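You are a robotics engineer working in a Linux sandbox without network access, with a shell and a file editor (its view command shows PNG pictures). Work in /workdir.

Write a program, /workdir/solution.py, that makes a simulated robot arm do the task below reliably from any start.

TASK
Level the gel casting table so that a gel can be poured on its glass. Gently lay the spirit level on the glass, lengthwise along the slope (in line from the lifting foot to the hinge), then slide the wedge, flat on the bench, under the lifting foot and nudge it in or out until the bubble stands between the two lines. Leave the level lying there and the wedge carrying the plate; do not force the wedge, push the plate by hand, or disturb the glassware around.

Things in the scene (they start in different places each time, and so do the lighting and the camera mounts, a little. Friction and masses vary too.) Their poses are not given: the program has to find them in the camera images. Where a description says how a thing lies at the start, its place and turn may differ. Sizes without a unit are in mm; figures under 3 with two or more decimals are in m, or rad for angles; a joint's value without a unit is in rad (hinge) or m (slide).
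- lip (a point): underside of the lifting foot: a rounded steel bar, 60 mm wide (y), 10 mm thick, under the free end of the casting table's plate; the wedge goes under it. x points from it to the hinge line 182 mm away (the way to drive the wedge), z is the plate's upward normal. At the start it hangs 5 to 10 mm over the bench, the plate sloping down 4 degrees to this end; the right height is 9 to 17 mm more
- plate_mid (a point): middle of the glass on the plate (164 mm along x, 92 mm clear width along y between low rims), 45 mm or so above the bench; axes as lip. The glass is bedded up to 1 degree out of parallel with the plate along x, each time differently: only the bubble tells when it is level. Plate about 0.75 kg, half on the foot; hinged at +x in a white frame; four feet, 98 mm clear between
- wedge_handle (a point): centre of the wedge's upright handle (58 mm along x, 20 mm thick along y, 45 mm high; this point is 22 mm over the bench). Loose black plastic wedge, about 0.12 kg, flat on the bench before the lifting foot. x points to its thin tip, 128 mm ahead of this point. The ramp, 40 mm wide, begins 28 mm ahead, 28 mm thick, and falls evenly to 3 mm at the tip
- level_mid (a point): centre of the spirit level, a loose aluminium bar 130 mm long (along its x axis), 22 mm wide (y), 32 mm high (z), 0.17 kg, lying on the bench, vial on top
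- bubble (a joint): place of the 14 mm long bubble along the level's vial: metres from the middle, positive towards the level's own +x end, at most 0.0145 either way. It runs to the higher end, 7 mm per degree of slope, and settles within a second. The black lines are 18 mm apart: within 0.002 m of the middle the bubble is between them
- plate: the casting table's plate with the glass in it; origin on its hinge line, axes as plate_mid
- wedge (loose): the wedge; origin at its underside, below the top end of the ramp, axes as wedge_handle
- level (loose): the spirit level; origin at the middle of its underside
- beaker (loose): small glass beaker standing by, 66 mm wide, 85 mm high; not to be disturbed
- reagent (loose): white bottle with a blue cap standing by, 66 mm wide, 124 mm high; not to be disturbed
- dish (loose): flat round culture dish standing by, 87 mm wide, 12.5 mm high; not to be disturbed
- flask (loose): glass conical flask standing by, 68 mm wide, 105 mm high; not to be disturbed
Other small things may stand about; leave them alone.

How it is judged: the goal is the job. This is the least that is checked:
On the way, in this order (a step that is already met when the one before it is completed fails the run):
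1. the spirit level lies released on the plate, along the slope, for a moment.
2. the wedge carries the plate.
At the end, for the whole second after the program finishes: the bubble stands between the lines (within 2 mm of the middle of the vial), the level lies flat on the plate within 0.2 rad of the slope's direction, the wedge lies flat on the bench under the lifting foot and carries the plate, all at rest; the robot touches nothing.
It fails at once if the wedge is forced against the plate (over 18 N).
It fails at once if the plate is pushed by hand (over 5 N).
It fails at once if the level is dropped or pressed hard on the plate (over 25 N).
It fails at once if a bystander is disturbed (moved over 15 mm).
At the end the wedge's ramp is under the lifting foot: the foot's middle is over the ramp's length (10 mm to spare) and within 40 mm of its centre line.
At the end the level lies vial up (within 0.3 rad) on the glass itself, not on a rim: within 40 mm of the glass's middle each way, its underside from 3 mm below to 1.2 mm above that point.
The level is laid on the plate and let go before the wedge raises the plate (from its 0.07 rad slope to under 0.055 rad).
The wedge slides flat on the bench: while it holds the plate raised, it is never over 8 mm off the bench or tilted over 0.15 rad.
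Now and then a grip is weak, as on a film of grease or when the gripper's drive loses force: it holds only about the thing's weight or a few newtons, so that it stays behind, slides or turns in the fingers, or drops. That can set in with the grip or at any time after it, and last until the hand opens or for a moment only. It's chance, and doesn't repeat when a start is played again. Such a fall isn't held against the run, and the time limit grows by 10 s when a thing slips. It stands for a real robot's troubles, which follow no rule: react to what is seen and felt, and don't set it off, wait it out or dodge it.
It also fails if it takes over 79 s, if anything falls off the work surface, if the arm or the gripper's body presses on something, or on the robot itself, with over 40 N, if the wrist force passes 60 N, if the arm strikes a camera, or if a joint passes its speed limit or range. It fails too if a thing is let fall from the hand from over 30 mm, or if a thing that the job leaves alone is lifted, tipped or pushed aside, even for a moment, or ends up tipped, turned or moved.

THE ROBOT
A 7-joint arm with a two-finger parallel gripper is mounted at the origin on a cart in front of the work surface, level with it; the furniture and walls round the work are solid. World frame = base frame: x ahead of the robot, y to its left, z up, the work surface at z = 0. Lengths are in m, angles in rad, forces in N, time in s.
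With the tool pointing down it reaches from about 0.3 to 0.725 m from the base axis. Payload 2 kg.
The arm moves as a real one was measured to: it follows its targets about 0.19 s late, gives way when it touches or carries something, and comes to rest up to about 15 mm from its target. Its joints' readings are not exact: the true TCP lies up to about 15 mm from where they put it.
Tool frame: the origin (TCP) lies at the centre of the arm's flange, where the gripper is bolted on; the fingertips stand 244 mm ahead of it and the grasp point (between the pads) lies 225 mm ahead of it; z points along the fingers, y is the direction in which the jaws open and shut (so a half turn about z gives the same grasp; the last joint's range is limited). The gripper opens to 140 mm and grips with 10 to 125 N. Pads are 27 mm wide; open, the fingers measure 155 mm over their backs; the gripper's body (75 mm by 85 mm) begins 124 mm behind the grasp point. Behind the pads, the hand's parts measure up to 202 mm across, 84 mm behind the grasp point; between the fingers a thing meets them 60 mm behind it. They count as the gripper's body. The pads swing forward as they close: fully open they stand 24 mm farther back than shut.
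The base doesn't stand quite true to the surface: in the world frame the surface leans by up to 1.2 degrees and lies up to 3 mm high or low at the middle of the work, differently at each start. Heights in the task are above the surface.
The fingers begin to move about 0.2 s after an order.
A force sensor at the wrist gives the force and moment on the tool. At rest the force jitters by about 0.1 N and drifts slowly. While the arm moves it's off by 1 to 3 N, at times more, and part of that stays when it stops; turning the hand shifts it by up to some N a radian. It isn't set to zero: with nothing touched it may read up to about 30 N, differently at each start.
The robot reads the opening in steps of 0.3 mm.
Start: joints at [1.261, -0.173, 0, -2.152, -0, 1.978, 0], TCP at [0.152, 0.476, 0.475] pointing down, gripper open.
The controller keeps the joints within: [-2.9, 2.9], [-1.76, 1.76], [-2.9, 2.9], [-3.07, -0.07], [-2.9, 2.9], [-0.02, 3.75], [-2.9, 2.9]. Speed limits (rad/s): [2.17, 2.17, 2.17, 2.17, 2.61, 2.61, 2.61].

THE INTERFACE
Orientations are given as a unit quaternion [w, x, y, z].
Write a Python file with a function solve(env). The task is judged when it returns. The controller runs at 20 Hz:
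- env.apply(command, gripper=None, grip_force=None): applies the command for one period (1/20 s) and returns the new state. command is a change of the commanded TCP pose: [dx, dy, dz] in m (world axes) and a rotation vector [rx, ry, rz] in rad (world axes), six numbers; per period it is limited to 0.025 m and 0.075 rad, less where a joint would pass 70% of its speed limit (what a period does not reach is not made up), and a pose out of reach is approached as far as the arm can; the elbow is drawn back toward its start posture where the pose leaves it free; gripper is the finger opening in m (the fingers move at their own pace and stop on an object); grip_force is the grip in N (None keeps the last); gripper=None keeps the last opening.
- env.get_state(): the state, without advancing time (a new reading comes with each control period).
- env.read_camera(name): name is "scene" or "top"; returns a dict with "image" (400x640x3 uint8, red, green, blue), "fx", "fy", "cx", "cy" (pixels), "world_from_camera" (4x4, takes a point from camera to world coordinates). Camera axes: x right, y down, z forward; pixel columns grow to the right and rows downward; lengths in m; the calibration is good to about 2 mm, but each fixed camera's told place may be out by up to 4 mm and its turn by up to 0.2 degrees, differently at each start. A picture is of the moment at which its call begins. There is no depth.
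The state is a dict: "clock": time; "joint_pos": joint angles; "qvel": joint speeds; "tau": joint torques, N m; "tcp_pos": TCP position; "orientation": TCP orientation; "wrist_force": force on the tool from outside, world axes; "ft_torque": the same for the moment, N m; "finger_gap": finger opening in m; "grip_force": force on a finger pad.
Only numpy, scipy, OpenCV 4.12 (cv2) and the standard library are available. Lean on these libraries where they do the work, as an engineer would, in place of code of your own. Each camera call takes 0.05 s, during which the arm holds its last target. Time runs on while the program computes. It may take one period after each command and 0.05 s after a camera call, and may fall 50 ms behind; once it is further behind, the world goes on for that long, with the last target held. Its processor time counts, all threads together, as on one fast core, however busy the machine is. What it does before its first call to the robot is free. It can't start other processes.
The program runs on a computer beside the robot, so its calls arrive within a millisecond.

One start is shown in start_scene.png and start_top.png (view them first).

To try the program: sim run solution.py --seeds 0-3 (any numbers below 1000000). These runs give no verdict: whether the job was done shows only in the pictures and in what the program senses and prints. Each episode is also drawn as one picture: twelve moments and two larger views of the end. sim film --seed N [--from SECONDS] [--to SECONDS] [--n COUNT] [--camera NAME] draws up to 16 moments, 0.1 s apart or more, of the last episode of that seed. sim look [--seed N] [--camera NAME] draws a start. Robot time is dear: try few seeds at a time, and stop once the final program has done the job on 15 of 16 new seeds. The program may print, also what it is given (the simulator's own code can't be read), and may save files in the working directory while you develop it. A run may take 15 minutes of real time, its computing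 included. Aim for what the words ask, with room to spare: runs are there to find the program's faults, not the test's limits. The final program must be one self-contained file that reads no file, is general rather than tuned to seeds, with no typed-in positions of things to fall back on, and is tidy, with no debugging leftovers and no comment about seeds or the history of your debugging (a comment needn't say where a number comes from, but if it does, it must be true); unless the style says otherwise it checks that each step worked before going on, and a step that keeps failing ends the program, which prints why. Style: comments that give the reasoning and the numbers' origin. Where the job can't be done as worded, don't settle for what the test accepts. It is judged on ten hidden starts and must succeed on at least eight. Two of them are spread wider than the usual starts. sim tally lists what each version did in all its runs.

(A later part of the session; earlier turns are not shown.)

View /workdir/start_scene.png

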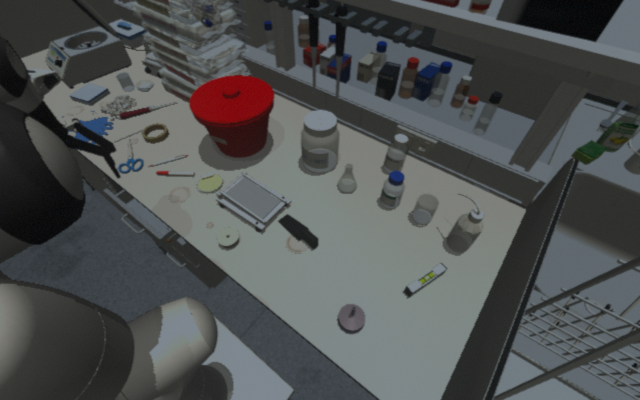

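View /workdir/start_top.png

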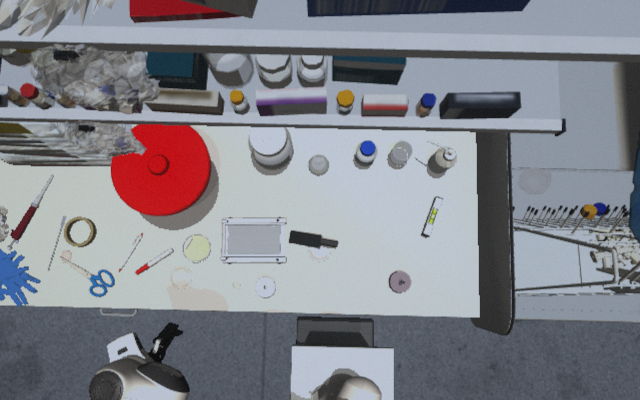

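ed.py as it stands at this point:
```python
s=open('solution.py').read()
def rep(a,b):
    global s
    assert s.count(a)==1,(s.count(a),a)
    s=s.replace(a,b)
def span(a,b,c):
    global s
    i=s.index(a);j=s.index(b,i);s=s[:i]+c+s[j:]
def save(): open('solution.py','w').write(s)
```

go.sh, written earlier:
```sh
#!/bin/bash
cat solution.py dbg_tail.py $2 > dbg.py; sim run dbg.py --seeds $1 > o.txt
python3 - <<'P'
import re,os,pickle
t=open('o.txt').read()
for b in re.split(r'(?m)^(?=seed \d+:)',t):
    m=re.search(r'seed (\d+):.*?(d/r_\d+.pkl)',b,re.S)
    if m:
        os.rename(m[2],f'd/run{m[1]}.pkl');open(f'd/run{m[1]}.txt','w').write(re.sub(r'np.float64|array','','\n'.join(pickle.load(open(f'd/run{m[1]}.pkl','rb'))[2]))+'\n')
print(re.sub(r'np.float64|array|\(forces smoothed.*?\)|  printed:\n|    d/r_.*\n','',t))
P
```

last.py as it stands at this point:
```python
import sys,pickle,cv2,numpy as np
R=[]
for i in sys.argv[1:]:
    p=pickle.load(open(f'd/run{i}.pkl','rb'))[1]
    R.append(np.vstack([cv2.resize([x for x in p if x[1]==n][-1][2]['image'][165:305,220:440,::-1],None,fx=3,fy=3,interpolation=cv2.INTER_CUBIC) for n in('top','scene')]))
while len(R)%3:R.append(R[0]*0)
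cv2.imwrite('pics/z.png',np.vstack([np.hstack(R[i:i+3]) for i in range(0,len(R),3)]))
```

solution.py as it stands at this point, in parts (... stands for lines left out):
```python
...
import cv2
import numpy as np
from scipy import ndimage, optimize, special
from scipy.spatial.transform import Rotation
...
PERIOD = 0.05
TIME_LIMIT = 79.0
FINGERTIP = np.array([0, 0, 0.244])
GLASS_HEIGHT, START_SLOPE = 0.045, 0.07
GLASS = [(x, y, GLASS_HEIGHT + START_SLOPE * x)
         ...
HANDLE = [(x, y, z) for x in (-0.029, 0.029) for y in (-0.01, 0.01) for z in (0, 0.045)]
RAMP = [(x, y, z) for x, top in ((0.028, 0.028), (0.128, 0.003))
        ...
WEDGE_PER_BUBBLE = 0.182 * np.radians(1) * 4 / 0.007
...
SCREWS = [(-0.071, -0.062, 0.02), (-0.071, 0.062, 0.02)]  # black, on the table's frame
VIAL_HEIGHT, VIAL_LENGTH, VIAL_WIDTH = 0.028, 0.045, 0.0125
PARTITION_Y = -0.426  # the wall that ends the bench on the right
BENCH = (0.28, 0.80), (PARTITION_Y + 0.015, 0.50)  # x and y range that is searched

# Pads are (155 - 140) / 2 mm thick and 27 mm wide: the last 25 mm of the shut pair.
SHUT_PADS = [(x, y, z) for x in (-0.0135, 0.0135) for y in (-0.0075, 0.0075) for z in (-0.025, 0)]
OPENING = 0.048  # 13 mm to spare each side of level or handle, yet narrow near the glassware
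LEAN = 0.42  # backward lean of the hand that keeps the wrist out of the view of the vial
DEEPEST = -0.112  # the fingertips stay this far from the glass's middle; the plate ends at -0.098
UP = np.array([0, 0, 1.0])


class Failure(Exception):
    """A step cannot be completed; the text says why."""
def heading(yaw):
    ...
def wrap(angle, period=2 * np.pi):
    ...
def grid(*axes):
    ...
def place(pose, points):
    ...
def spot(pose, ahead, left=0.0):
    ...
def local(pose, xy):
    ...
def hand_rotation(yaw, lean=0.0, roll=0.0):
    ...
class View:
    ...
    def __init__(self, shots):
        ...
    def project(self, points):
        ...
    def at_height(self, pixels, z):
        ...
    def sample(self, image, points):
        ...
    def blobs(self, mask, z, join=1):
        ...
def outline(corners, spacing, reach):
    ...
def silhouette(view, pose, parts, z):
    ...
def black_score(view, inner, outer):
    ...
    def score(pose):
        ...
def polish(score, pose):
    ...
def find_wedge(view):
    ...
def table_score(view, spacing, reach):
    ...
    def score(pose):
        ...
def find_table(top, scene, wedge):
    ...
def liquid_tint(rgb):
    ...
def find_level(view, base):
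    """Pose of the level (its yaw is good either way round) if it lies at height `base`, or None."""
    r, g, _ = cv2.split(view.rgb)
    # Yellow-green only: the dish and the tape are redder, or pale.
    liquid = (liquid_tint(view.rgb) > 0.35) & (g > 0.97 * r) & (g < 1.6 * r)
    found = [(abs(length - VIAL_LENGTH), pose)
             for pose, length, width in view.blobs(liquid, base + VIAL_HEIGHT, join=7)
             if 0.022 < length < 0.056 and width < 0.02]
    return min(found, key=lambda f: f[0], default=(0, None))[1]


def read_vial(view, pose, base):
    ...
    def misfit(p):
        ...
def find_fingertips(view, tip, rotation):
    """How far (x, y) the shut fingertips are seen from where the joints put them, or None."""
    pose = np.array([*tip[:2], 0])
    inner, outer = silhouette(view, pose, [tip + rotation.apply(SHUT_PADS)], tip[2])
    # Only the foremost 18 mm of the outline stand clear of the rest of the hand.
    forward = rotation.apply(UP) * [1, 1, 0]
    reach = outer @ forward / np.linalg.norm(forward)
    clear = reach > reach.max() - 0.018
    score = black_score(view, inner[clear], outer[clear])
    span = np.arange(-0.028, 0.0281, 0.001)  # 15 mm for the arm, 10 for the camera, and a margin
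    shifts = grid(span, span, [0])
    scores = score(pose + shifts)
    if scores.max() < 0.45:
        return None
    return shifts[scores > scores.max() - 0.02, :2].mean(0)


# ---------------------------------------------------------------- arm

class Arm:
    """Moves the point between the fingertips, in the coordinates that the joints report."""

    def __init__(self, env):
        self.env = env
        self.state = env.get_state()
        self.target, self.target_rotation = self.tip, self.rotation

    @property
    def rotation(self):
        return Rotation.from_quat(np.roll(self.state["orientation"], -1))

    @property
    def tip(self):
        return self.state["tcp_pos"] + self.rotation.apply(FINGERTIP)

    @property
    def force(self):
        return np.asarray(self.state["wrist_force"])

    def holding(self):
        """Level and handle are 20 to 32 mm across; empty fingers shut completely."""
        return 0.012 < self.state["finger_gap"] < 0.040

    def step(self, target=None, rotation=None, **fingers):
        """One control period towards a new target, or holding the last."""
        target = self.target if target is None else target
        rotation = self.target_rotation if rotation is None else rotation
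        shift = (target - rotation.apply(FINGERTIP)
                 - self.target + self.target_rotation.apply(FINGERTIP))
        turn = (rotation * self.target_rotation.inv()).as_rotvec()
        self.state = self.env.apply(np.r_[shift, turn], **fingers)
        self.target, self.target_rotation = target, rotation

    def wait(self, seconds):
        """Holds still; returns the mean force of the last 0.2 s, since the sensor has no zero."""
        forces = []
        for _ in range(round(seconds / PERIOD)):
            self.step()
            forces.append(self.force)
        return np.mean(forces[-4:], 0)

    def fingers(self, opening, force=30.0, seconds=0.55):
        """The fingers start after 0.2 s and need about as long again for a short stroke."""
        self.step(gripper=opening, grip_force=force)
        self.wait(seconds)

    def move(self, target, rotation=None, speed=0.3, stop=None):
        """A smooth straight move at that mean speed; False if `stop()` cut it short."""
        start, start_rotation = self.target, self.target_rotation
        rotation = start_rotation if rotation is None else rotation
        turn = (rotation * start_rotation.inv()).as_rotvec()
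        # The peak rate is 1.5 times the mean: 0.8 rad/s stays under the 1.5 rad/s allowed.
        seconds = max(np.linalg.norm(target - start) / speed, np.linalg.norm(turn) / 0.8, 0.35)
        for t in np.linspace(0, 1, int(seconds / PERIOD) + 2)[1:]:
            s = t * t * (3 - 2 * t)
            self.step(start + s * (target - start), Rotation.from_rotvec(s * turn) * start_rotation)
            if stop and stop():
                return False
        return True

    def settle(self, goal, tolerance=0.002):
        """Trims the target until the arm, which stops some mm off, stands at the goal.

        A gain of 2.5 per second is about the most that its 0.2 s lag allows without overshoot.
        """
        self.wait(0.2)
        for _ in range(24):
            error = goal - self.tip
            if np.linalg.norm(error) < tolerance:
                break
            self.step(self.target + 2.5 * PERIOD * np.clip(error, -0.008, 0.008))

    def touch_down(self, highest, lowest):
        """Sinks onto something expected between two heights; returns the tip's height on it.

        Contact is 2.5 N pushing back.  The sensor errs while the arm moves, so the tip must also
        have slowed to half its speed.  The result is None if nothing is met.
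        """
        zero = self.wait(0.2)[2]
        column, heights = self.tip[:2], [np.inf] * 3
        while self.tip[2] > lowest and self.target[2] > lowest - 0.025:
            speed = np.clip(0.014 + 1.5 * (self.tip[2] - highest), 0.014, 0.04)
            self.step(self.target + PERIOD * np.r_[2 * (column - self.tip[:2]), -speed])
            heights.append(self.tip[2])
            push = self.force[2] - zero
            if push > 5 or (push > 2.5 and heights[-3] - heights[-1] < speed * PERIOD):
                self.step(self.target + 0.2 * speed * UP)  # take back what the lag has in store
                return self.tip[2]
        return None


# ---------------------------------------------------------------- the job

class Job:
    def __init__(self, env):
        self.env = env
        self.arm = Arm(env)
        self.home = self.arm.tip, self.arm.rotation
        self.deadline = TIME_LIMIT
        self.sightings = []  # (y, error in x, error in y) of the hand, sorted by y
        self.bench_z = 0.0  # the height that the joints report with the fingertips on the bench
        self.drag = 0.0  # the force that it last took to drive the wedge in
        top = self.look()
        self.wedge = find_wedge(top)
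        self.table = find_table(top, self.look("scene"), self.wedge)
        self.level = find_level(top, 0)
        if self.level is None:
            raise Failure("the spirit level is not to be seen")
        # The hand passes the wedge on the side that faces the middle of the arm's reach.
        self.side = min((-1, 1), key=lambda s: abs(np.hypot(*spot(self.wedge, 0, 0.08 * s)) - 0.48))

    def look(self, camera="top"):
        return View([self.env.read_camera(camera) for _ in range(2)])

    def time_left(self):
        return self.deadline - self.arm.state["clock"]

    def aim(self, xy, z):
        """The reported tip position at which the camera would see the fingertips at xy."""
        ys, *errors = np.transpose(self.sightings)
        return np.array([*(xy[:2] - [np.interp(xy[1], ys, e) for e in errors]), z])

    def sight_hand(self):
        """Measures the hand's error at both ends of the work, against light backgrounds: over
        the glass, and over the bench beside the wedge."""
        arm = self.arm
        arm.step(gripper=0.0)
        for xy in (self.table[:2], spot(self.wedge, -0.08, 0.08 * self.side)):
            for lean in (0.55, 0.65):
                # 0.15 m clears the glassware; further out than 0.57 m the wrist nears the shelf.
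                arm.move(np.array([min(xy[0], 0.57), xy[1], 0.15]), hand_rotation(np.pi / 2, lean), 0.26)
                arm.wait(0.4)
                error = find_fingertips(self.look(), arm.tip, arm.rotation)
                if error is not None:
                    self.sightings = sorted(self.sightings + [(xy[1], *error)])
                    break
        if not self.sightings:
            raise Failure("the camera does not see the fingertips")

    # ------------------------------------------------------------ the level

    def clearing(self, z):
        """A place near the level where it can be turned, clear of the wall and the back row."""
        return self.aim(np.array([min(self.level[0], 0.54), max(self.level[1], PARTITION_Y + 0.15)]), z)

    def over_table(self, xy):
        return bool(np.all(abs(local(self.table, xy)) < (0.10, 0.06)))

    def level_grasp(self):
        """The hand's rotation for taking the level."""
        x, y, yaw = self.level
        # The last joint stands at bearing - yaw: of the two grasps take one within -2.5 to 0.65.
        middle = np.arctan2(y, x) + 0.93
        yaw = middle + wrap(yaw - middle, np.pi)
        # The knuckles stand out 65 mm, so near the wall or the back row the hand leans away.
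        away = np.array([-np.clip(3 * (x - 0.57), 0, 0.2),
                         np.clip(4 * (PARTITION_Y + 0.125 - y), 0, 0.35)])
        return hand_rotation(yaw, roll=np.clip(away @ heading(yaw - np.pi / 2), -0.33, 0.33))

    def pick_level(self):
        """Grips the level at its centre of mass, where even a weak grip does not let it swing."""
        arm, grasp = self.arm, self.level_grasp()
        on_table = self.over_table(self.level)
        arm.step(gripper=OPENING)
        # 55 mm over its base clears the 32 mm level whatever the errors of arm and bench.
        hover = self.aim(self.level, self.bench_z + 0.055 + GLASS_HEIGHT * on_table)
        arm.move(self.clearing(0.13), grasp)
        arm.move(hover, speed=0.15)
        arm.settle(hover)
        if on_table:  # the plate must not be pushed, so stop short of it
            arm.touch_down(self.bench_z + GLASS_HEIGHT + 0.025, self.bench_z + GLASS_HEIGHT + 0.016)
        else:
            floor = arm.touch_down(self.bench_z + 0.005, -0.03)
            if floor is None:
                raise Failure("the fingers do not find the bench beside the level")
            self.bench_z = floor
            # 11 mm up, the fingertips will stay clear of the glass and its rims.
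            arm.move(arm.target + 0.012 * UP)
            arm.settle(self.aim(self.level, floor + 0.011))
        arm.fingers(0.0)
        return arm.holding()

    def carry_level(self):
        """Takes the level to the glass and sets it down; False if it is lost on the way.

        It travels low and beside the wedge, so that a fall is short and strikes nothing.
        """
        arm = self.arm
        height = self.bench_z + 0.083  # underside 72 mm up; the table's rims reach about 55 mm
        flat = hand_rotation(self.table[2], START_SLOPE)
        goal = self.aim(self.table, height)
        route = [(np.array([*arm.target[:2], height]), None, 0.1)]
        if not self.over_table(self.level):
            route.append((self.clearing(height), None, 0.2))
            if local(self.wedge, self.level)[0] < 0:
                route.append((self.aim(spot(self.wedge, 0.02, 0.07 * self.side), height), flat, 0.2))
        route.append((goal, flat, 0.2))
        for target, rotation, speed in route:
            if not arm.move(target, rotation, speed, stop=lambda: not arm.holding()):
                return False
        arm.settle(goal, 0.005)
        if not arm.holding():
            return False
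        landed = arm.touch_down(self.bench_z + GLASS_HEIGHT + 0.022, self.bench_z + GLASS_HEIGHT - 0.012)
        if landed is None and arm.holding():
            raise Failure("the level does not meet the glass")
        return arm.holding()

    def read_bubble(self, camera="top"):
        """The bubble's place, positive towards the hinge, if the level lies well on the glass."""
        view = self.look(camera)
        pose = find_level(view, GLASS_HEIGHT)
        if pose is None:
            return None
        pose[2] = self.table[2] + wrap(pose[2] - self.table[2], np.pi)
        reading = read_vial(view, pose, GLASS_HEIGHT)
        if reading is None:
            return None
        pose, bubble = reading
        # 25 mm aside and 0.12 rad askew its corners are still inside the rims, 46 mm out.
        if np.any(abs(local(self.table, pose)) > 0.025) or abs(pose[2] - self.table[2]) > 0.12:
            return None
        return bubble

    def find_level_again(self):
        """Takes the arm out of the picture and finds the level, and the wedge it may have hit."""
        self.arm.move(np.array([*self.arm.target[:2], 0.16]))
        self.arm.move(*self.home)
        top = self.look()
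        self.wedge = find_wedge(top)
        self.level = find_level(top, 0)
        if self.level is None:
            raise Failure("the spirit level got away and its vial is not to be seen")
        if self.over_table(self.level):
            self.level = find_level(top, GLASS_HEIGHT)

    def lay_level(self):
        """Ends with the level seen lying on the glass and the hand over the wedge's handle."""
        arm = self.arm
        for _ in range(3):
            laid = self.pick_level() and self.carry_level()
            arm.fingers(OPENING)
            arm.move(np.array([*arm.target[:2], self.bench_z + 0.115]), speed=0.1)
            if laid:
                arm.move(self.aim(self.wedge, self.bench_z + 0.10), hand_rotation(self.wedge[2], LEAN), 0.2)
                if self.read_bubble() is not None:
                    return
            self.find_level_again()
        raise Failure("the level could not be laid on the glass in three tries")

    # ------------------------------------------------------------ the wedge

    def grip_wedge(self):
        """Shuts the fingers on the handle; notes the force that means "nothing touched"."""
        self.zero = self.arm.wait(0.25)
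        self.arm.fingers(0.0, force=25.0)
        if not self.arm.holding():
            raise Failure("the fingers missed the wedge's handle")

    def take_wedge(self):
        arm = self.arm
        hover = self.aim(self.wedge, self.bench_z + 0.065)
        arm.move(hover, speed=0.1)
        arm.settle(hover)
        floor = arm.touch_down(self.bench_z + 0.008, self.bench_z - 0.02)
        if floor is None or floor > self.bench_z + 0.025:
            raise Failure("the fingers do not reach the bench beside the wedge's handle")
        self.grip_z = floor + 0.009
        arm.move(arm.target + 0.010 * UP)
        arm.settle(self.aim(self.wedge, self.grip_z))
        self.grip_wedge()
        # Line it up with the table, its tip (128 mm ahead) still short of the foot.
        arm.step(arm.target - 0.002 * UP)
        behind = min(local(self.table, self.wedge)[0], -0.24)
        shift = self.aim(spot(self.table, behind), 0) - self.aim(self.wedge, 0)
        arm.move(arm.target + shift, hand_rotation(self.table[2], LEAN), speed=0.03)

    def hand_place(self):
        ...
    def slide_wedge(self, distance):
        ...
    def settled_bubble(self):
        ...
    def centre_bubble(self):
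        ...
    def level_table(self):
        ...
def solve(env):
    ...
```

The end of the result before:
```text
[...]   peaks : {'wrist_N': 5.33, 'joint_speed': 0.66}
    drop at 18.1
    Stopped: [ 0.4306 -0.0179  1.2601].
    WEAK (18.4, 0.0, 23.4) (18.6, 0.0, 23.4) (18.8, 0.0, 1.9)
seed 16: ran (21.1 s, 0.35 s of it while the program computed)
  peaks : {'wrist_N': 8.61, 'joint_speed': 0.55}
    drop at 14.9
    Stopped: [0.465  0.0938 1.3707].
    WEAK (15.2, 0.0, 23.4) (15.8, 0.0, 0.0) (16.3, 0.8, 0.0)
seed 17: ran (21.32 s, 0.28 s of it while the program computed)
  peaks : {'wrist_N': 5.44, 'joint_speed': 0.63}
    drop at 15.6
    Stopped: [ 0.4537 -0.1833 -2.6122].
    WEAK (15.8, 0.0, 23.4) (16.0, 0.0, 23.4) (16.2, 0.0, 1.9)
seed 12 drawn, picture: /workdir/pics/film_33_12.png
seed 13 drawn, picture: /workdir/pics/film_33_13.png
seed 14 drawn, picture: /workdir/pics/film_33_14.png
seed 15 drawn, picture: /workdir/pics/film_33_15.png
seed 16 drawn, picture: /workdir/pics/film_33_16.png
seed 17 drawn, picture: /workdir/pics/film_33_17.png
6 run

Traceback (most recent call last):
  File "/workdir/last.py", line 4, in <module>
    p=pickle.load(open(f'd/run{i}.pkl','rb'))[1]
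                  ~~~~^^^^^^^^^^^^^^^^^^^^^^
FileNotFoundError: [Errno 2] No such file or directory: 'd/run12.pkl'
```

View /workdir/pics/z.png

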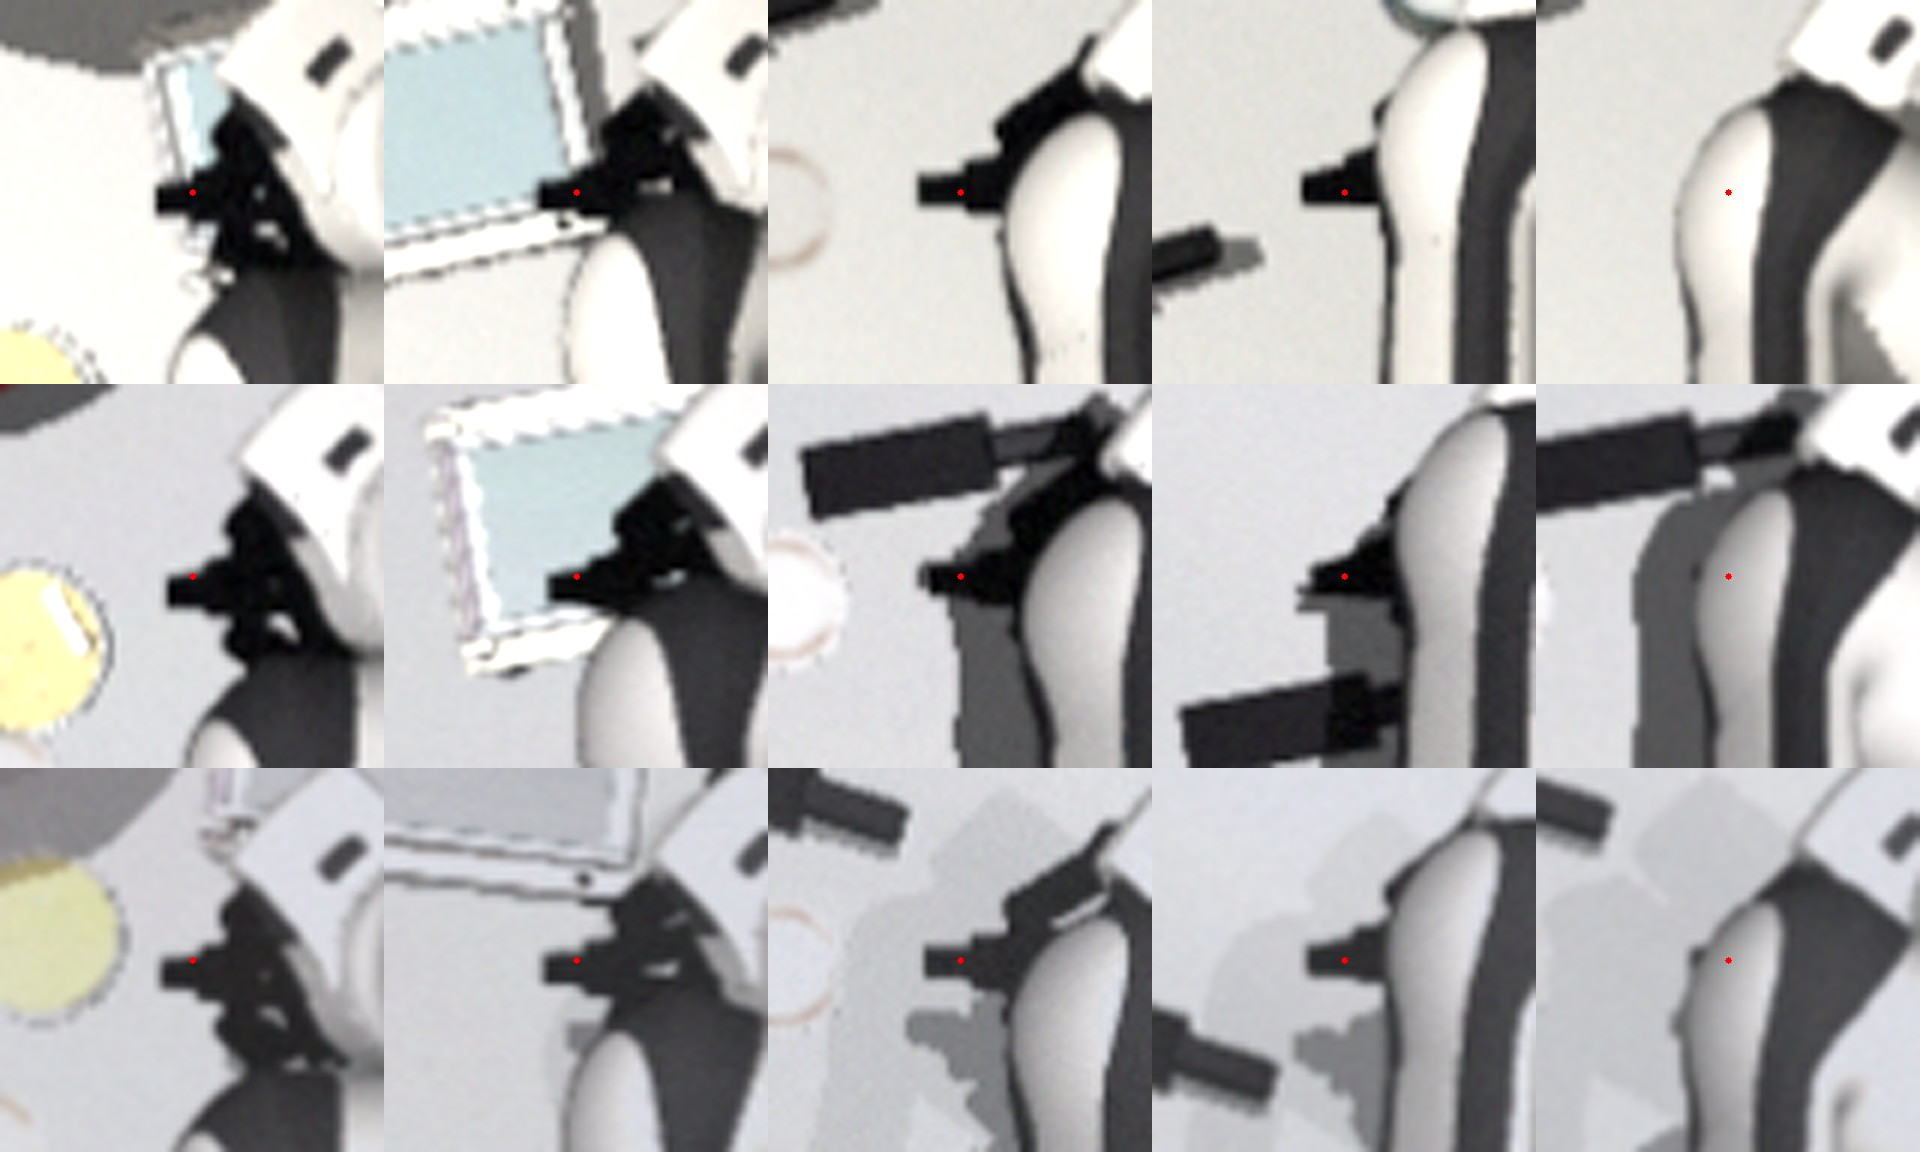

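```bash
cd /workdir; python3 last.py 13 14 15 16 17; ls d | grep r_
```

View /workdir/pics/z.png

View /workdir/pics/film_33_12.png

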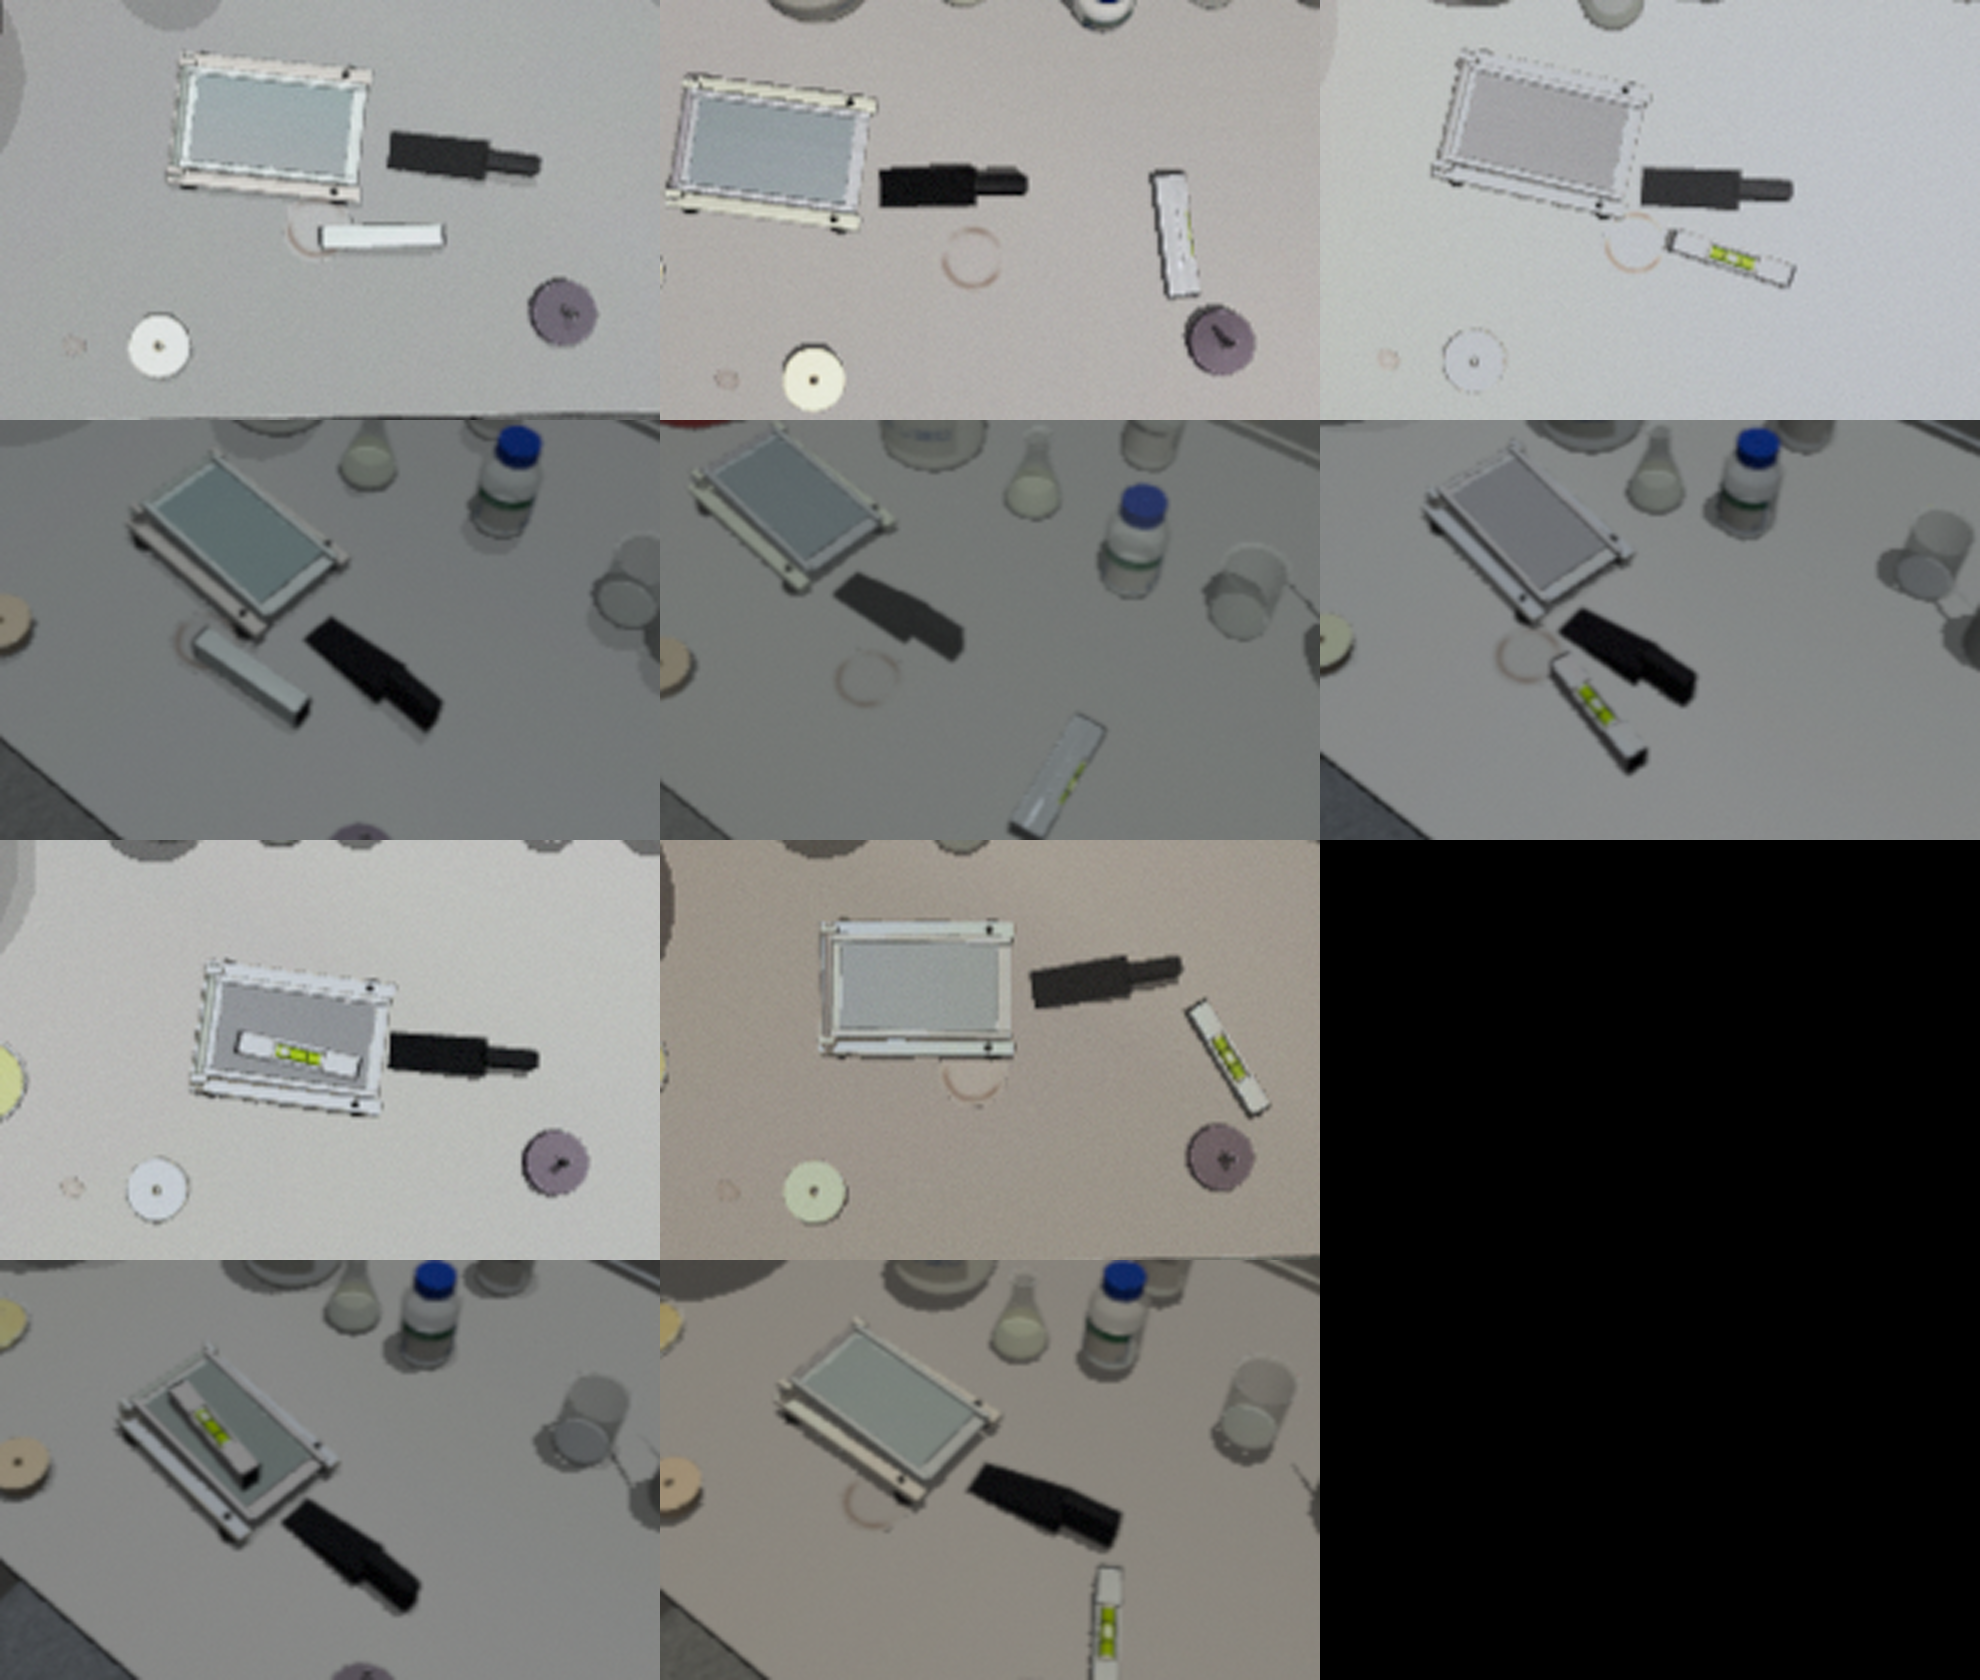

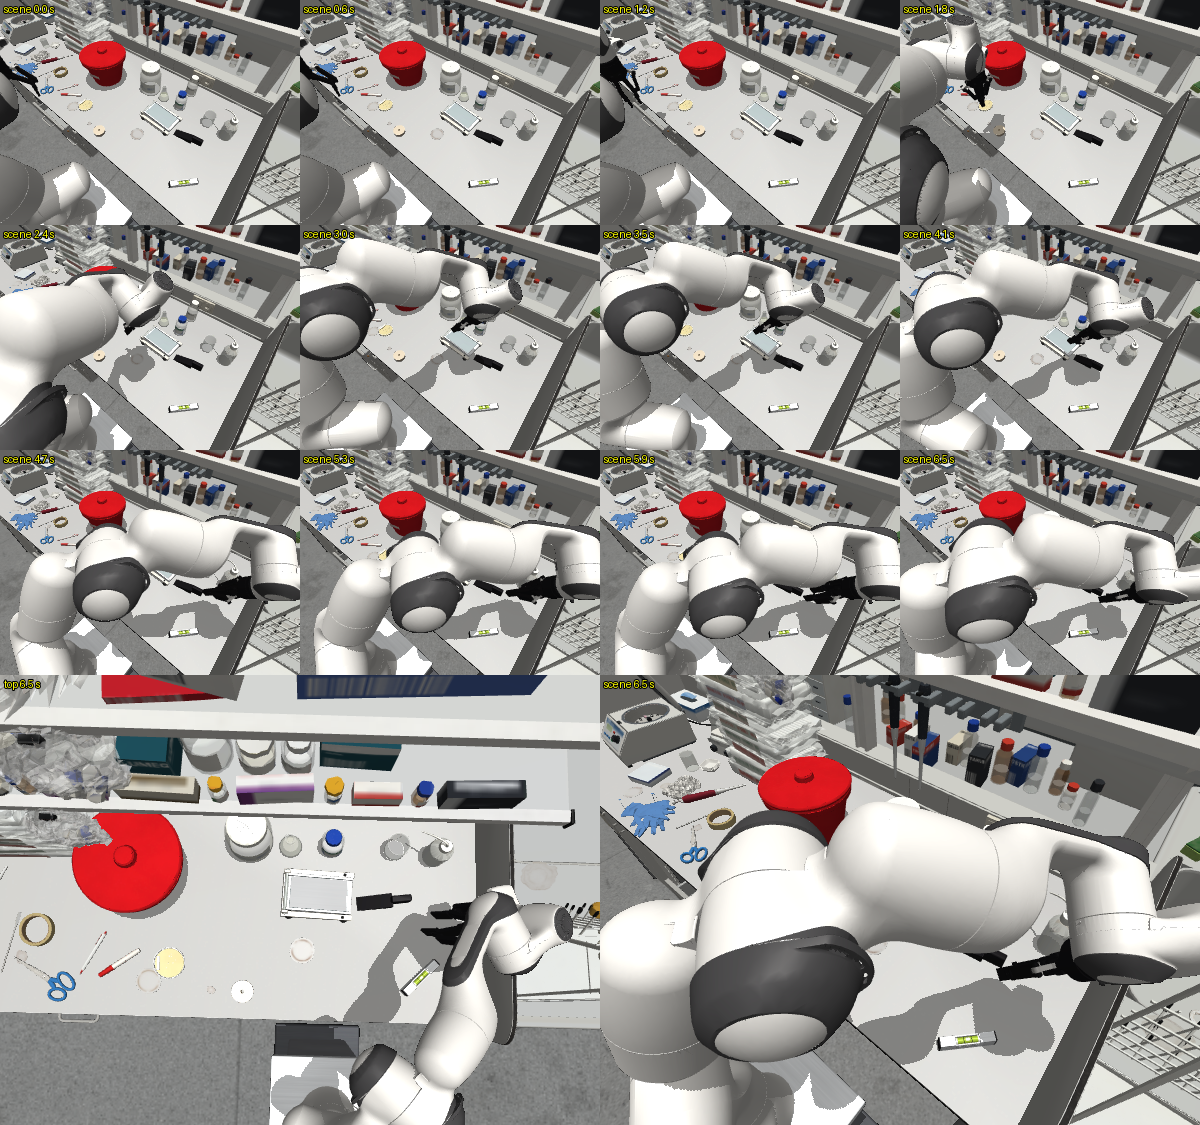

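```bash
cd /workdir; python3 - <<'E'
import pickle,numpy as np
for i in (0,1,2,4,5,6,7,8,9,10,11):
    log=pickle.load(open(f'd/run{i}.pkl','rb'))[0];segs=[];cur=None
    for c,k,s in log:
        if 'gripper' in k:
            cur=[] if k['gripper']==0 and 'grip_force' in k else None
            if cur is not None:segs.append(cur)
        if cur is not None:cur.append(s['grip_force'])
    v=[abs(s['qvel']/[2.17,2.17,2.17,2.17,2.61,2.61,2.61]) for c,k,s in log];j=np.unravel_index(np.argmax(v),np.shape(v))
    print(i,[(round(g[11]),round(min(g[11:]))) for g in segs],round(log[j[0]][2]['clock'],1),j[1],np.round(np.min([s['joint_pos'] for c,k,s in log],0),1),np.round(np.max([s['joint_pos'] for c,k,s in log],0),1))
E
python3 - <<'E'
from ed import *
rep('''        # The peak rate is 1.5 times the mean: 0.8 rad/s stays under the 1.5 rad/s allowed.
        seconds = max(np.linalg.norm(target - start) / speed, np.linalg.norm(turn) / 0.8, 0.35)
''','''        swing = start_rotation.apply(FINGERTIP) - rotation.apply(FINGERTIP)
        # What the controller cuts off a step is lost, so the flange stays well under its limits
        # (0.5 m/s, 1.5 rad/s) even at the peak rate, which is 1.5 times the mean.
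        seconds = max(np.linalg.norm(target - start) / speed, np.linalg.norm(turn) / 0.8,
                      np.linalg.norm(target - start + swing) / 0.27, 0.35)
''')
rep("speed=0.3, stop","speed=0.27, stop")
span('    def sight_hand','    # ------------------------------------------------------------ the level','''    def sight_hand(self):
        """Measures the hand's error at two places, since it changes as the arm swings round.

        Both have a light background: the glass, and the bench beside the wedge.
        """
        arm = self.arm
        arm.step(gripper=0.0)
        # Leaning 0.65 rad the wrist stands 0.3 m to the right of the tips: mind the partition.
        ahead = max(-0.08, PARTITION_Y + 0.35 - self.wedge[1])
        for x, y in (self.table[:2], spot(self.wedge, ahead, 0.10 * self.side)):
            for lean in (0.55, 0.65):
                # 0.15 m clears the glassware; further out than 0.57 m the wrist nears the shelf.
                arm.move(np.array([min(x, 0.57), y, 0.15]), hand_rotation(np.pi / 2, lean))
                arm.wait(0.4)
                error = find_fingertips(self.look(), arm.tip, arm.rotation)
                if error is not None:
                    self.sightings = sorted(self.sightings + [(y, *error)])
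                    break
        if not self.sightings:
            raise Failure("the camera does not see the fingertips")

''')
span('    def over_table','    def read_bubble','''    def over_table(self, xy, margin=0.0):
        return bool(np.all(abs(local(self.table, xy)) - margin < (0.10, 0.06)))

    def level_grasp(self):
        """The hand's yaw and roll for taking the level."""
        x, y, yaw = self.level
        # The last joint stands at bearing - yaw: of the two grasps take one within -2.5 to 0.65.
        middle = np.arctan2(y, x) + 0.93
        yaw = middle + wrap(yaw - middle, np.pi)
        # The knuckles stand out some 65 mm, so near the wall or the back row the hand leans away.
        away = np.array([-np.clip(3 * (x - 0.57), 0, 0.2),
                         np.clip(4 * (PARTITION_Y + 0.125 - y), 0, 0.35)])
        return yaw, np.clip(away @ heading(yaw - np.pi / 2), -0.33, 0.33)

    def pick_level(self):
        """Grips the level at its centre of mass, so that its weight does not turn it."""
        arm = self.arm
        yaw, roll = self.level_grasp()
        # Where the fingers could meet the plate, they start higher and sink slowly all the way.
        ground = self.bench_z + GLASS_HEIGHT * self.over_table(self.level, 0.05)
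        # 55 mm up they clear the 32 mm level whatever the errors of arm and bench.
        hover = self.aim(self.level, ground + 0.055)
        arm.step(gripper=OPENING)
        arm.move(self.clearing(0.13), hand_rotation(yaw, roll=roll))
        arm.move(hover, speed=0.15)
        arm.settle(hover)
        if self.over_table(self.level):  # the plate must not be pushed, so stop short of it
            if arm.touch_down(ground + 0.035, ground + 0.018) is not None:
                arm.move(arm.target + 0.012 * UP)
        else:
            floor = arm.touch_down(ground + 0.005, -0.03)
            if floor is None or floor > self.bench_z + 0.024:  # that was not the bench
                return False
            self.bench_z = floor
            # 11 mm up, the fingertips will stay clear of the glass and its rims.
            arm.move(arm.target + 0.014 * UP)
            arm.settle(self.aim(self.level, floor + 0.011))
        arm.fingers(0.0)
        return arm.holding()

    def carry_level(self):
        """Takes the level to the glass and sets it down; False if the grip fails on the way.

        It travels low and beside the wedge, so that there is bare bench to put it down on.
        """
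        arm = self.arm
        firm = arm.state["grip_force"]

        def slipping():  # a sound grip keeps its force to within a tenth
            return arm.state["grip_force"] < 0.8 * min(firm, GRIP)

        height = self.bench_z + 0.083  # underside 72 mm up; the table's rims reach about 55 mm
        flat = hand_rotation(self.table[2], START_SLOPE)
        route = [(np.array([*arm.target[:2], height]), None, 0.1)]
        if local(self.wedge, self.level)[0] < 0:
            route += [(self.clearing(height), hand_rotation(self.level_grasp()[0]), 0.17),
                      (self.aim(spot(self.wedge, 0.02, 0.08 * self.side), height), flat, 0.17)]
        for target, rotation, speed in route:
            if not arm.move(target, rotation, speed, stop=slipping):
                self.put_level_down()
                return False
        # From here on there is no better place for it than the glass itself.
        goal = self.aim(self.table, height)
        if not arm.move(goal, flat, 0.2, stop=lambda: not arm.holding()):
            return False
        if not slipping():
            arm.settle(goal, 0.005)
        glass = self.bench_z + GLASS_HEIGHT
        # Expected 11 mm over the glass; the bench's lean and the arm's error add up to 12 mm.
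        return arm.holding() and arm.touch_down(glass + 0.023, glass - 0.008, loaded=True) is not None

    def put_level_down(self):
        """Lowers a slipping level on the spot: falling while it travels, it would topple."""
        arm = self.arm
        ground = self.bench_z + GLASS_HEIGHT * self.over_table(arm.tip, 0.05)
        arm.move(np.array([*arm.target[:2], min(arm.target[2], ground + 0.03)]), speed=0.13,
                 stop=lambda: not arm.holding())
        arm.touch_down(ground + 0.02, ground + 0.005, loaded=True)

''')
span('    def find_level_again','    # ------------------------------------------------------------ the wedge','''    def find_level_again(self):
        """Takes the arm out of the picture and finds the level, and the wedge it may have hit."""
        self.arm.move(np.array([min(self.arm.target[0], 0.54), self.arm.target[1], 0.15]))
        self.arm.move(*self.home)
        top = self.look()
        self.wedge = find_wedge(top)
        self.level = find_level(top, 0)
        if self.level is not None and self.over_table(self.level):
            self.level = find_level(top, GLASS_HEIGHT)
        if self.level is None:
            raise Failure("the spirit level got away and does not lie vial up")

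    def lay_level(self):
        """Ends with the level seen lying on the glass and the hand over the wedge's handle."""
        arm = self.arm
        for _ in range(3):
            laid = self.pick_level() and self.carry_level()
            arm.fingers(OPENING)
            arm.move(np.array([*arm.target[:2], self.bench_z + 0.11]), speed=0.1)
            if laid:
                self.go_over_wedge()
                if self.read_bubble() is not None:
                    return
            self.find_level_again()
            if self.read_bubble() is not None:  # it slid out over the glass and lies well
                self.go_over_wedge()
                return
        raise Failure("the level could not be laid on the glass in three tries")

''')
rep('''    def grip_wedge(self):''','''    def wedge_lean(self):
        """The lean that leaves the wrist, 0.35 m up the hand, 0.13 m from the partition or more."""
        return np.clip((self.wedge[1] - PARTITION_Y - 0.13) / 0.35, 0, LEAN)

    def go_over_wedge(self):
        self.arm.move(self.aim(self.wedge, self.bench_z + 0.10),
                      hand_rotation(self.wedge[2], self.wedge_lean()))

    def grip_wedge(self):''')
rep("hand_rotation(self.table[2], LEAN)","hand_rotation(self.table[2], self.wedge_lean())")
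rep("def touch_down(self, highest, lowest):","def touch_down(self, highest, lowest, loaded=False):")
rep("The result is None if nothing is met.","The result is None if nothing is met, or if a `loaded`\n        hand has lost its load.")
rep('''lowest - 0.025:
''','''lowest - 0.025:
            if loaded and not self.holding():
                break
''')
span('    def fingers','    def move','''    def fingers(self, opening):
        """The fingers start after 0.2 s and need about as long again for a short stroke."""
        self.step(gripper=opening, grip_force=GRIP)
        self.wait(0.55)

''')
rep("fingers(0.0, force=25.0)","fingers(0.0)")
rep("LEAN = 0.42","GRIP = 30.0  # ample for the 1.7 N level and for the 4 to 7 N that drive the wedge\nLEAN = 0.42")
rep('''"""Level and handle are 20 to 32 mm across; empty fingers shut completely."""
        return 0.012 < self.state["finger_gap"] < 0.040''','''"""Handle and level are 20 and 22 mm across; empty fingers shut completely."""
        return 0.012 < self.state["finger_gap"] < 0.028''')
rep("and width < 0.02]","and 0.006 < width < 0.02]")
rep("        self.deadline = TIME_LIMIT\n","")
rep("self.deadline -","TIME_LIMIT -")
save()
E
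./go.sh 12-19; ./go.sh 6
```

```text
0 [(30, 30), (26, 6)] 1.6 6 [-0.4 -0.4 -1.2 -2.6 -0.   1.9 -2.5] [ 1.3  0.4  0.3 -2.   0.6  2.5  0. ]
1 [(29, 28), (27, 27)] 1.7 6 [-0.5 -0.4 -1.  -2.5 -0.   2.  -2.3] [ 1.3  0.5  0.3 -1.8  0.6  2.4  0.4]
2 [(30, 30), (29, 29)] 1.7 6 [-0.4 -0.3 -0.7 -2.4 -0.   2.  -2.2] [ 1.3  0.5  0.3 -2.   0.7  2.4  0. ]
4 [(29, 29), (26, 25)] 2.2 6 [-0.5 -0.4 -1.  -2.5 -0.   1.6 -2.4] [ 1.3  0.7  0.2 -1.4  0.8  2.3  0.2]
5 [(31, 30), (30, 30)] 2.0 6 [-0.4 -0.3 -0.7 -2.4 -0.   1.9 -2.3] [ 1.3  0.5  0.2 -1.9  0.8  2.4  0. ]
6 [(30, 30), (28, 28), (25, 25), (26, 26)] 1.8 6 [-0.4 -0.2 -0.6 -2.4 -0.   2.  -2.2] [ 1.3  0.4  0.3 -1.8  0.8  2.5  0. ]
7 [(30, 0), (30, 30), (28, 28), (25, 25)] 1.7 6 [-0.4 -0.7 -0.9 -2.7 -0.2  1.9 -2.3] [ 1.3  0.2  0.7 -2.1  0.8  2.6  0. ]
8 [(31, 30), (28, 28)] 1.8 6 [-0.4 -0.4 -0.9 -2.5 -0.   1.9 -2.4] [ 1.3  0.4  0.3 -2.   0.6  2.4 -0. ]
9 [(29, 28), (27, 27)] 2.0 6 [-0.4 -0.4 -0.8 -2.5 -0.2  1.7 -2.4] [ 1.3  0.7  0.2 -1.5  0.8  2.3  0. ]
10 [(30, 29), (10, 7)] 2.1 6 [-0.5 -0.4 -1.  -2.5 -0.   1.8 -2.5] [ 1.3  0.5  0.2 -1.8  0.8  2.4  0. ]
11 [(30, 30), (29, 29)] 1.8 6 [-0.3 -0.3 -0.8 -2.5 -0.   1.9 -2.3] [ 1.3  0.3  0.2 -2.   0.8  2.6  0. ]
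seed 12: ran (53.03 s, 0.33 s of it while the program computed)
  peaks : {'wrist_N': 9.05, 'joint_speed': 0.57}
    The table is level: the bubble is +0.3 mm from the middle.
    END top ((0.25), ([-0.6,  3.2]), (0.015))
    END scene ((-0.47), ([-0.7,  1. ]), (0.011))
    WEAK (44.5, 11.6, 19.6) (44.5, 11.6, 19.6) (44.5, 11.6, 19.6)
seed 13: ran (40.82 s, 0.32 s of it while the program computed)
  peaks : {'wrist_N': 8.23, 'joint_speed': 0.56}
    The table is level: the bubble is -0.3 mm from the middle.
    END top ((-0.31), ([-0.8,  0.5]), (0.005))
    END scene None
seed 14: ran (45.55 s, 0.3 s of it while the program computed)
  peaks : {'wrist_N': 6.05, 'joint_speed': 0.63}
    The table is level: the bubble is +0.8 mm from the middle.
    END top ((0.79), ([-1.2, -0.8]), (0.025))
    END scene ((0.42), ([ 2.2, -3.1]), (0.01))
seed 15: ran (43.82 s, 0.32 s of it while the program computed)
  peaks : {'wrist_N': 6.48, 'joint_speed': 0.59}
    The table is level: the bubble is -0.1 mm from the middle.
    END top ((-0.11), ([1.3, 1.8]), (0.008))
    END scene ((-0.93), ([-0.7, -0.6]), (-0.022))
seed 16: ran (42.36 s, 0.36 s of it while the program computed)
  peaks : {'wrist_N': 8.56, 'joint_speed': 0.48}
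    The table is level: the bubble is +0.3 mm from the middle.
    END top ((0.28), ([-2.5,  0.4]), (0.01))
    END scene ((-0.09), ([ 8.8, -4.5]), (0.007))
seed 17: ran (48.07 s, 0.27 s of it while the program computed)
  peaks : {'wrist_N': 8.4, 'joint_speed': 0.55}
    The table is level: the bubble is -0.3 mm from the middle.
    END top ((-0.29), ([0.2, 1.3]), (-0.008))
    END scene ((-1.08), ([ 4.8, -3.7]), (-0.01))
seed 18: ran (46.24 s, 0.34 s of it while the program computed)
  peaks : {'wrist_N': 8.75, 'joint_speed': 0.53}
    The table is level: the bubble is +0.7 mm from the middle.
    END top ((0.64), ([ 1.7, -1.5]), (0.014))
    END scene ((0.65), ([-1.3, -3.6]), (0.004))
seed 19: ran (41.69 s, 0.24 s of it while the program computed)
  peaks : {'wrist_N': 7.34, 'joint_speed': 0.6}
    The table is level: the bubble is +0.1 mm from the middle.
    END top ((0.07), ([ 2.9, -0.3]), (-0.008))
    END scene ((0.34), ([-0.6,  4.9]), (-0.007))
seed 12 drawn, picture: /workdir/pics/film_41_12.png
seed 13 drawn, picture: /workdir/pics/film_41_13.png
seed 14 drawn, picture: /workdir/pics/film_41_14.png
seed 15 drawn, picture: /workdir/pics/film_41_15.png
seed 16 drawn, picture: /workdir/pics/film_41_16.png
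seed 17 drawn, picture: /workdir/pics/film_41_17.png
seed 18 drawn, picture: /workdir/pics/film_41_18.png
seed 19 drawn, picture: /workdir/pics/film_41_19.png
8 run

seed 6: ran (43.32 s, 0.22 s of it while the program computed)
  peaks : {'wrist_N': 9.14, 'joint_speed': 0.63}
    The table is level: the bubble is +0.3 mm from the middle.
    END top ((0.24), ([-2.5, -1.6]), (0.017))
    END scene ((0.07), ([ 9.2, -5.9]), (0.014))
    WEAK (26.1, 11.1, 19.6) (26.3, 9.3, 19.6) (26.5, 8.8, 19.6)
seed 6 drawn, picture: /workdir/pics/film_42_6.png
1 run
```

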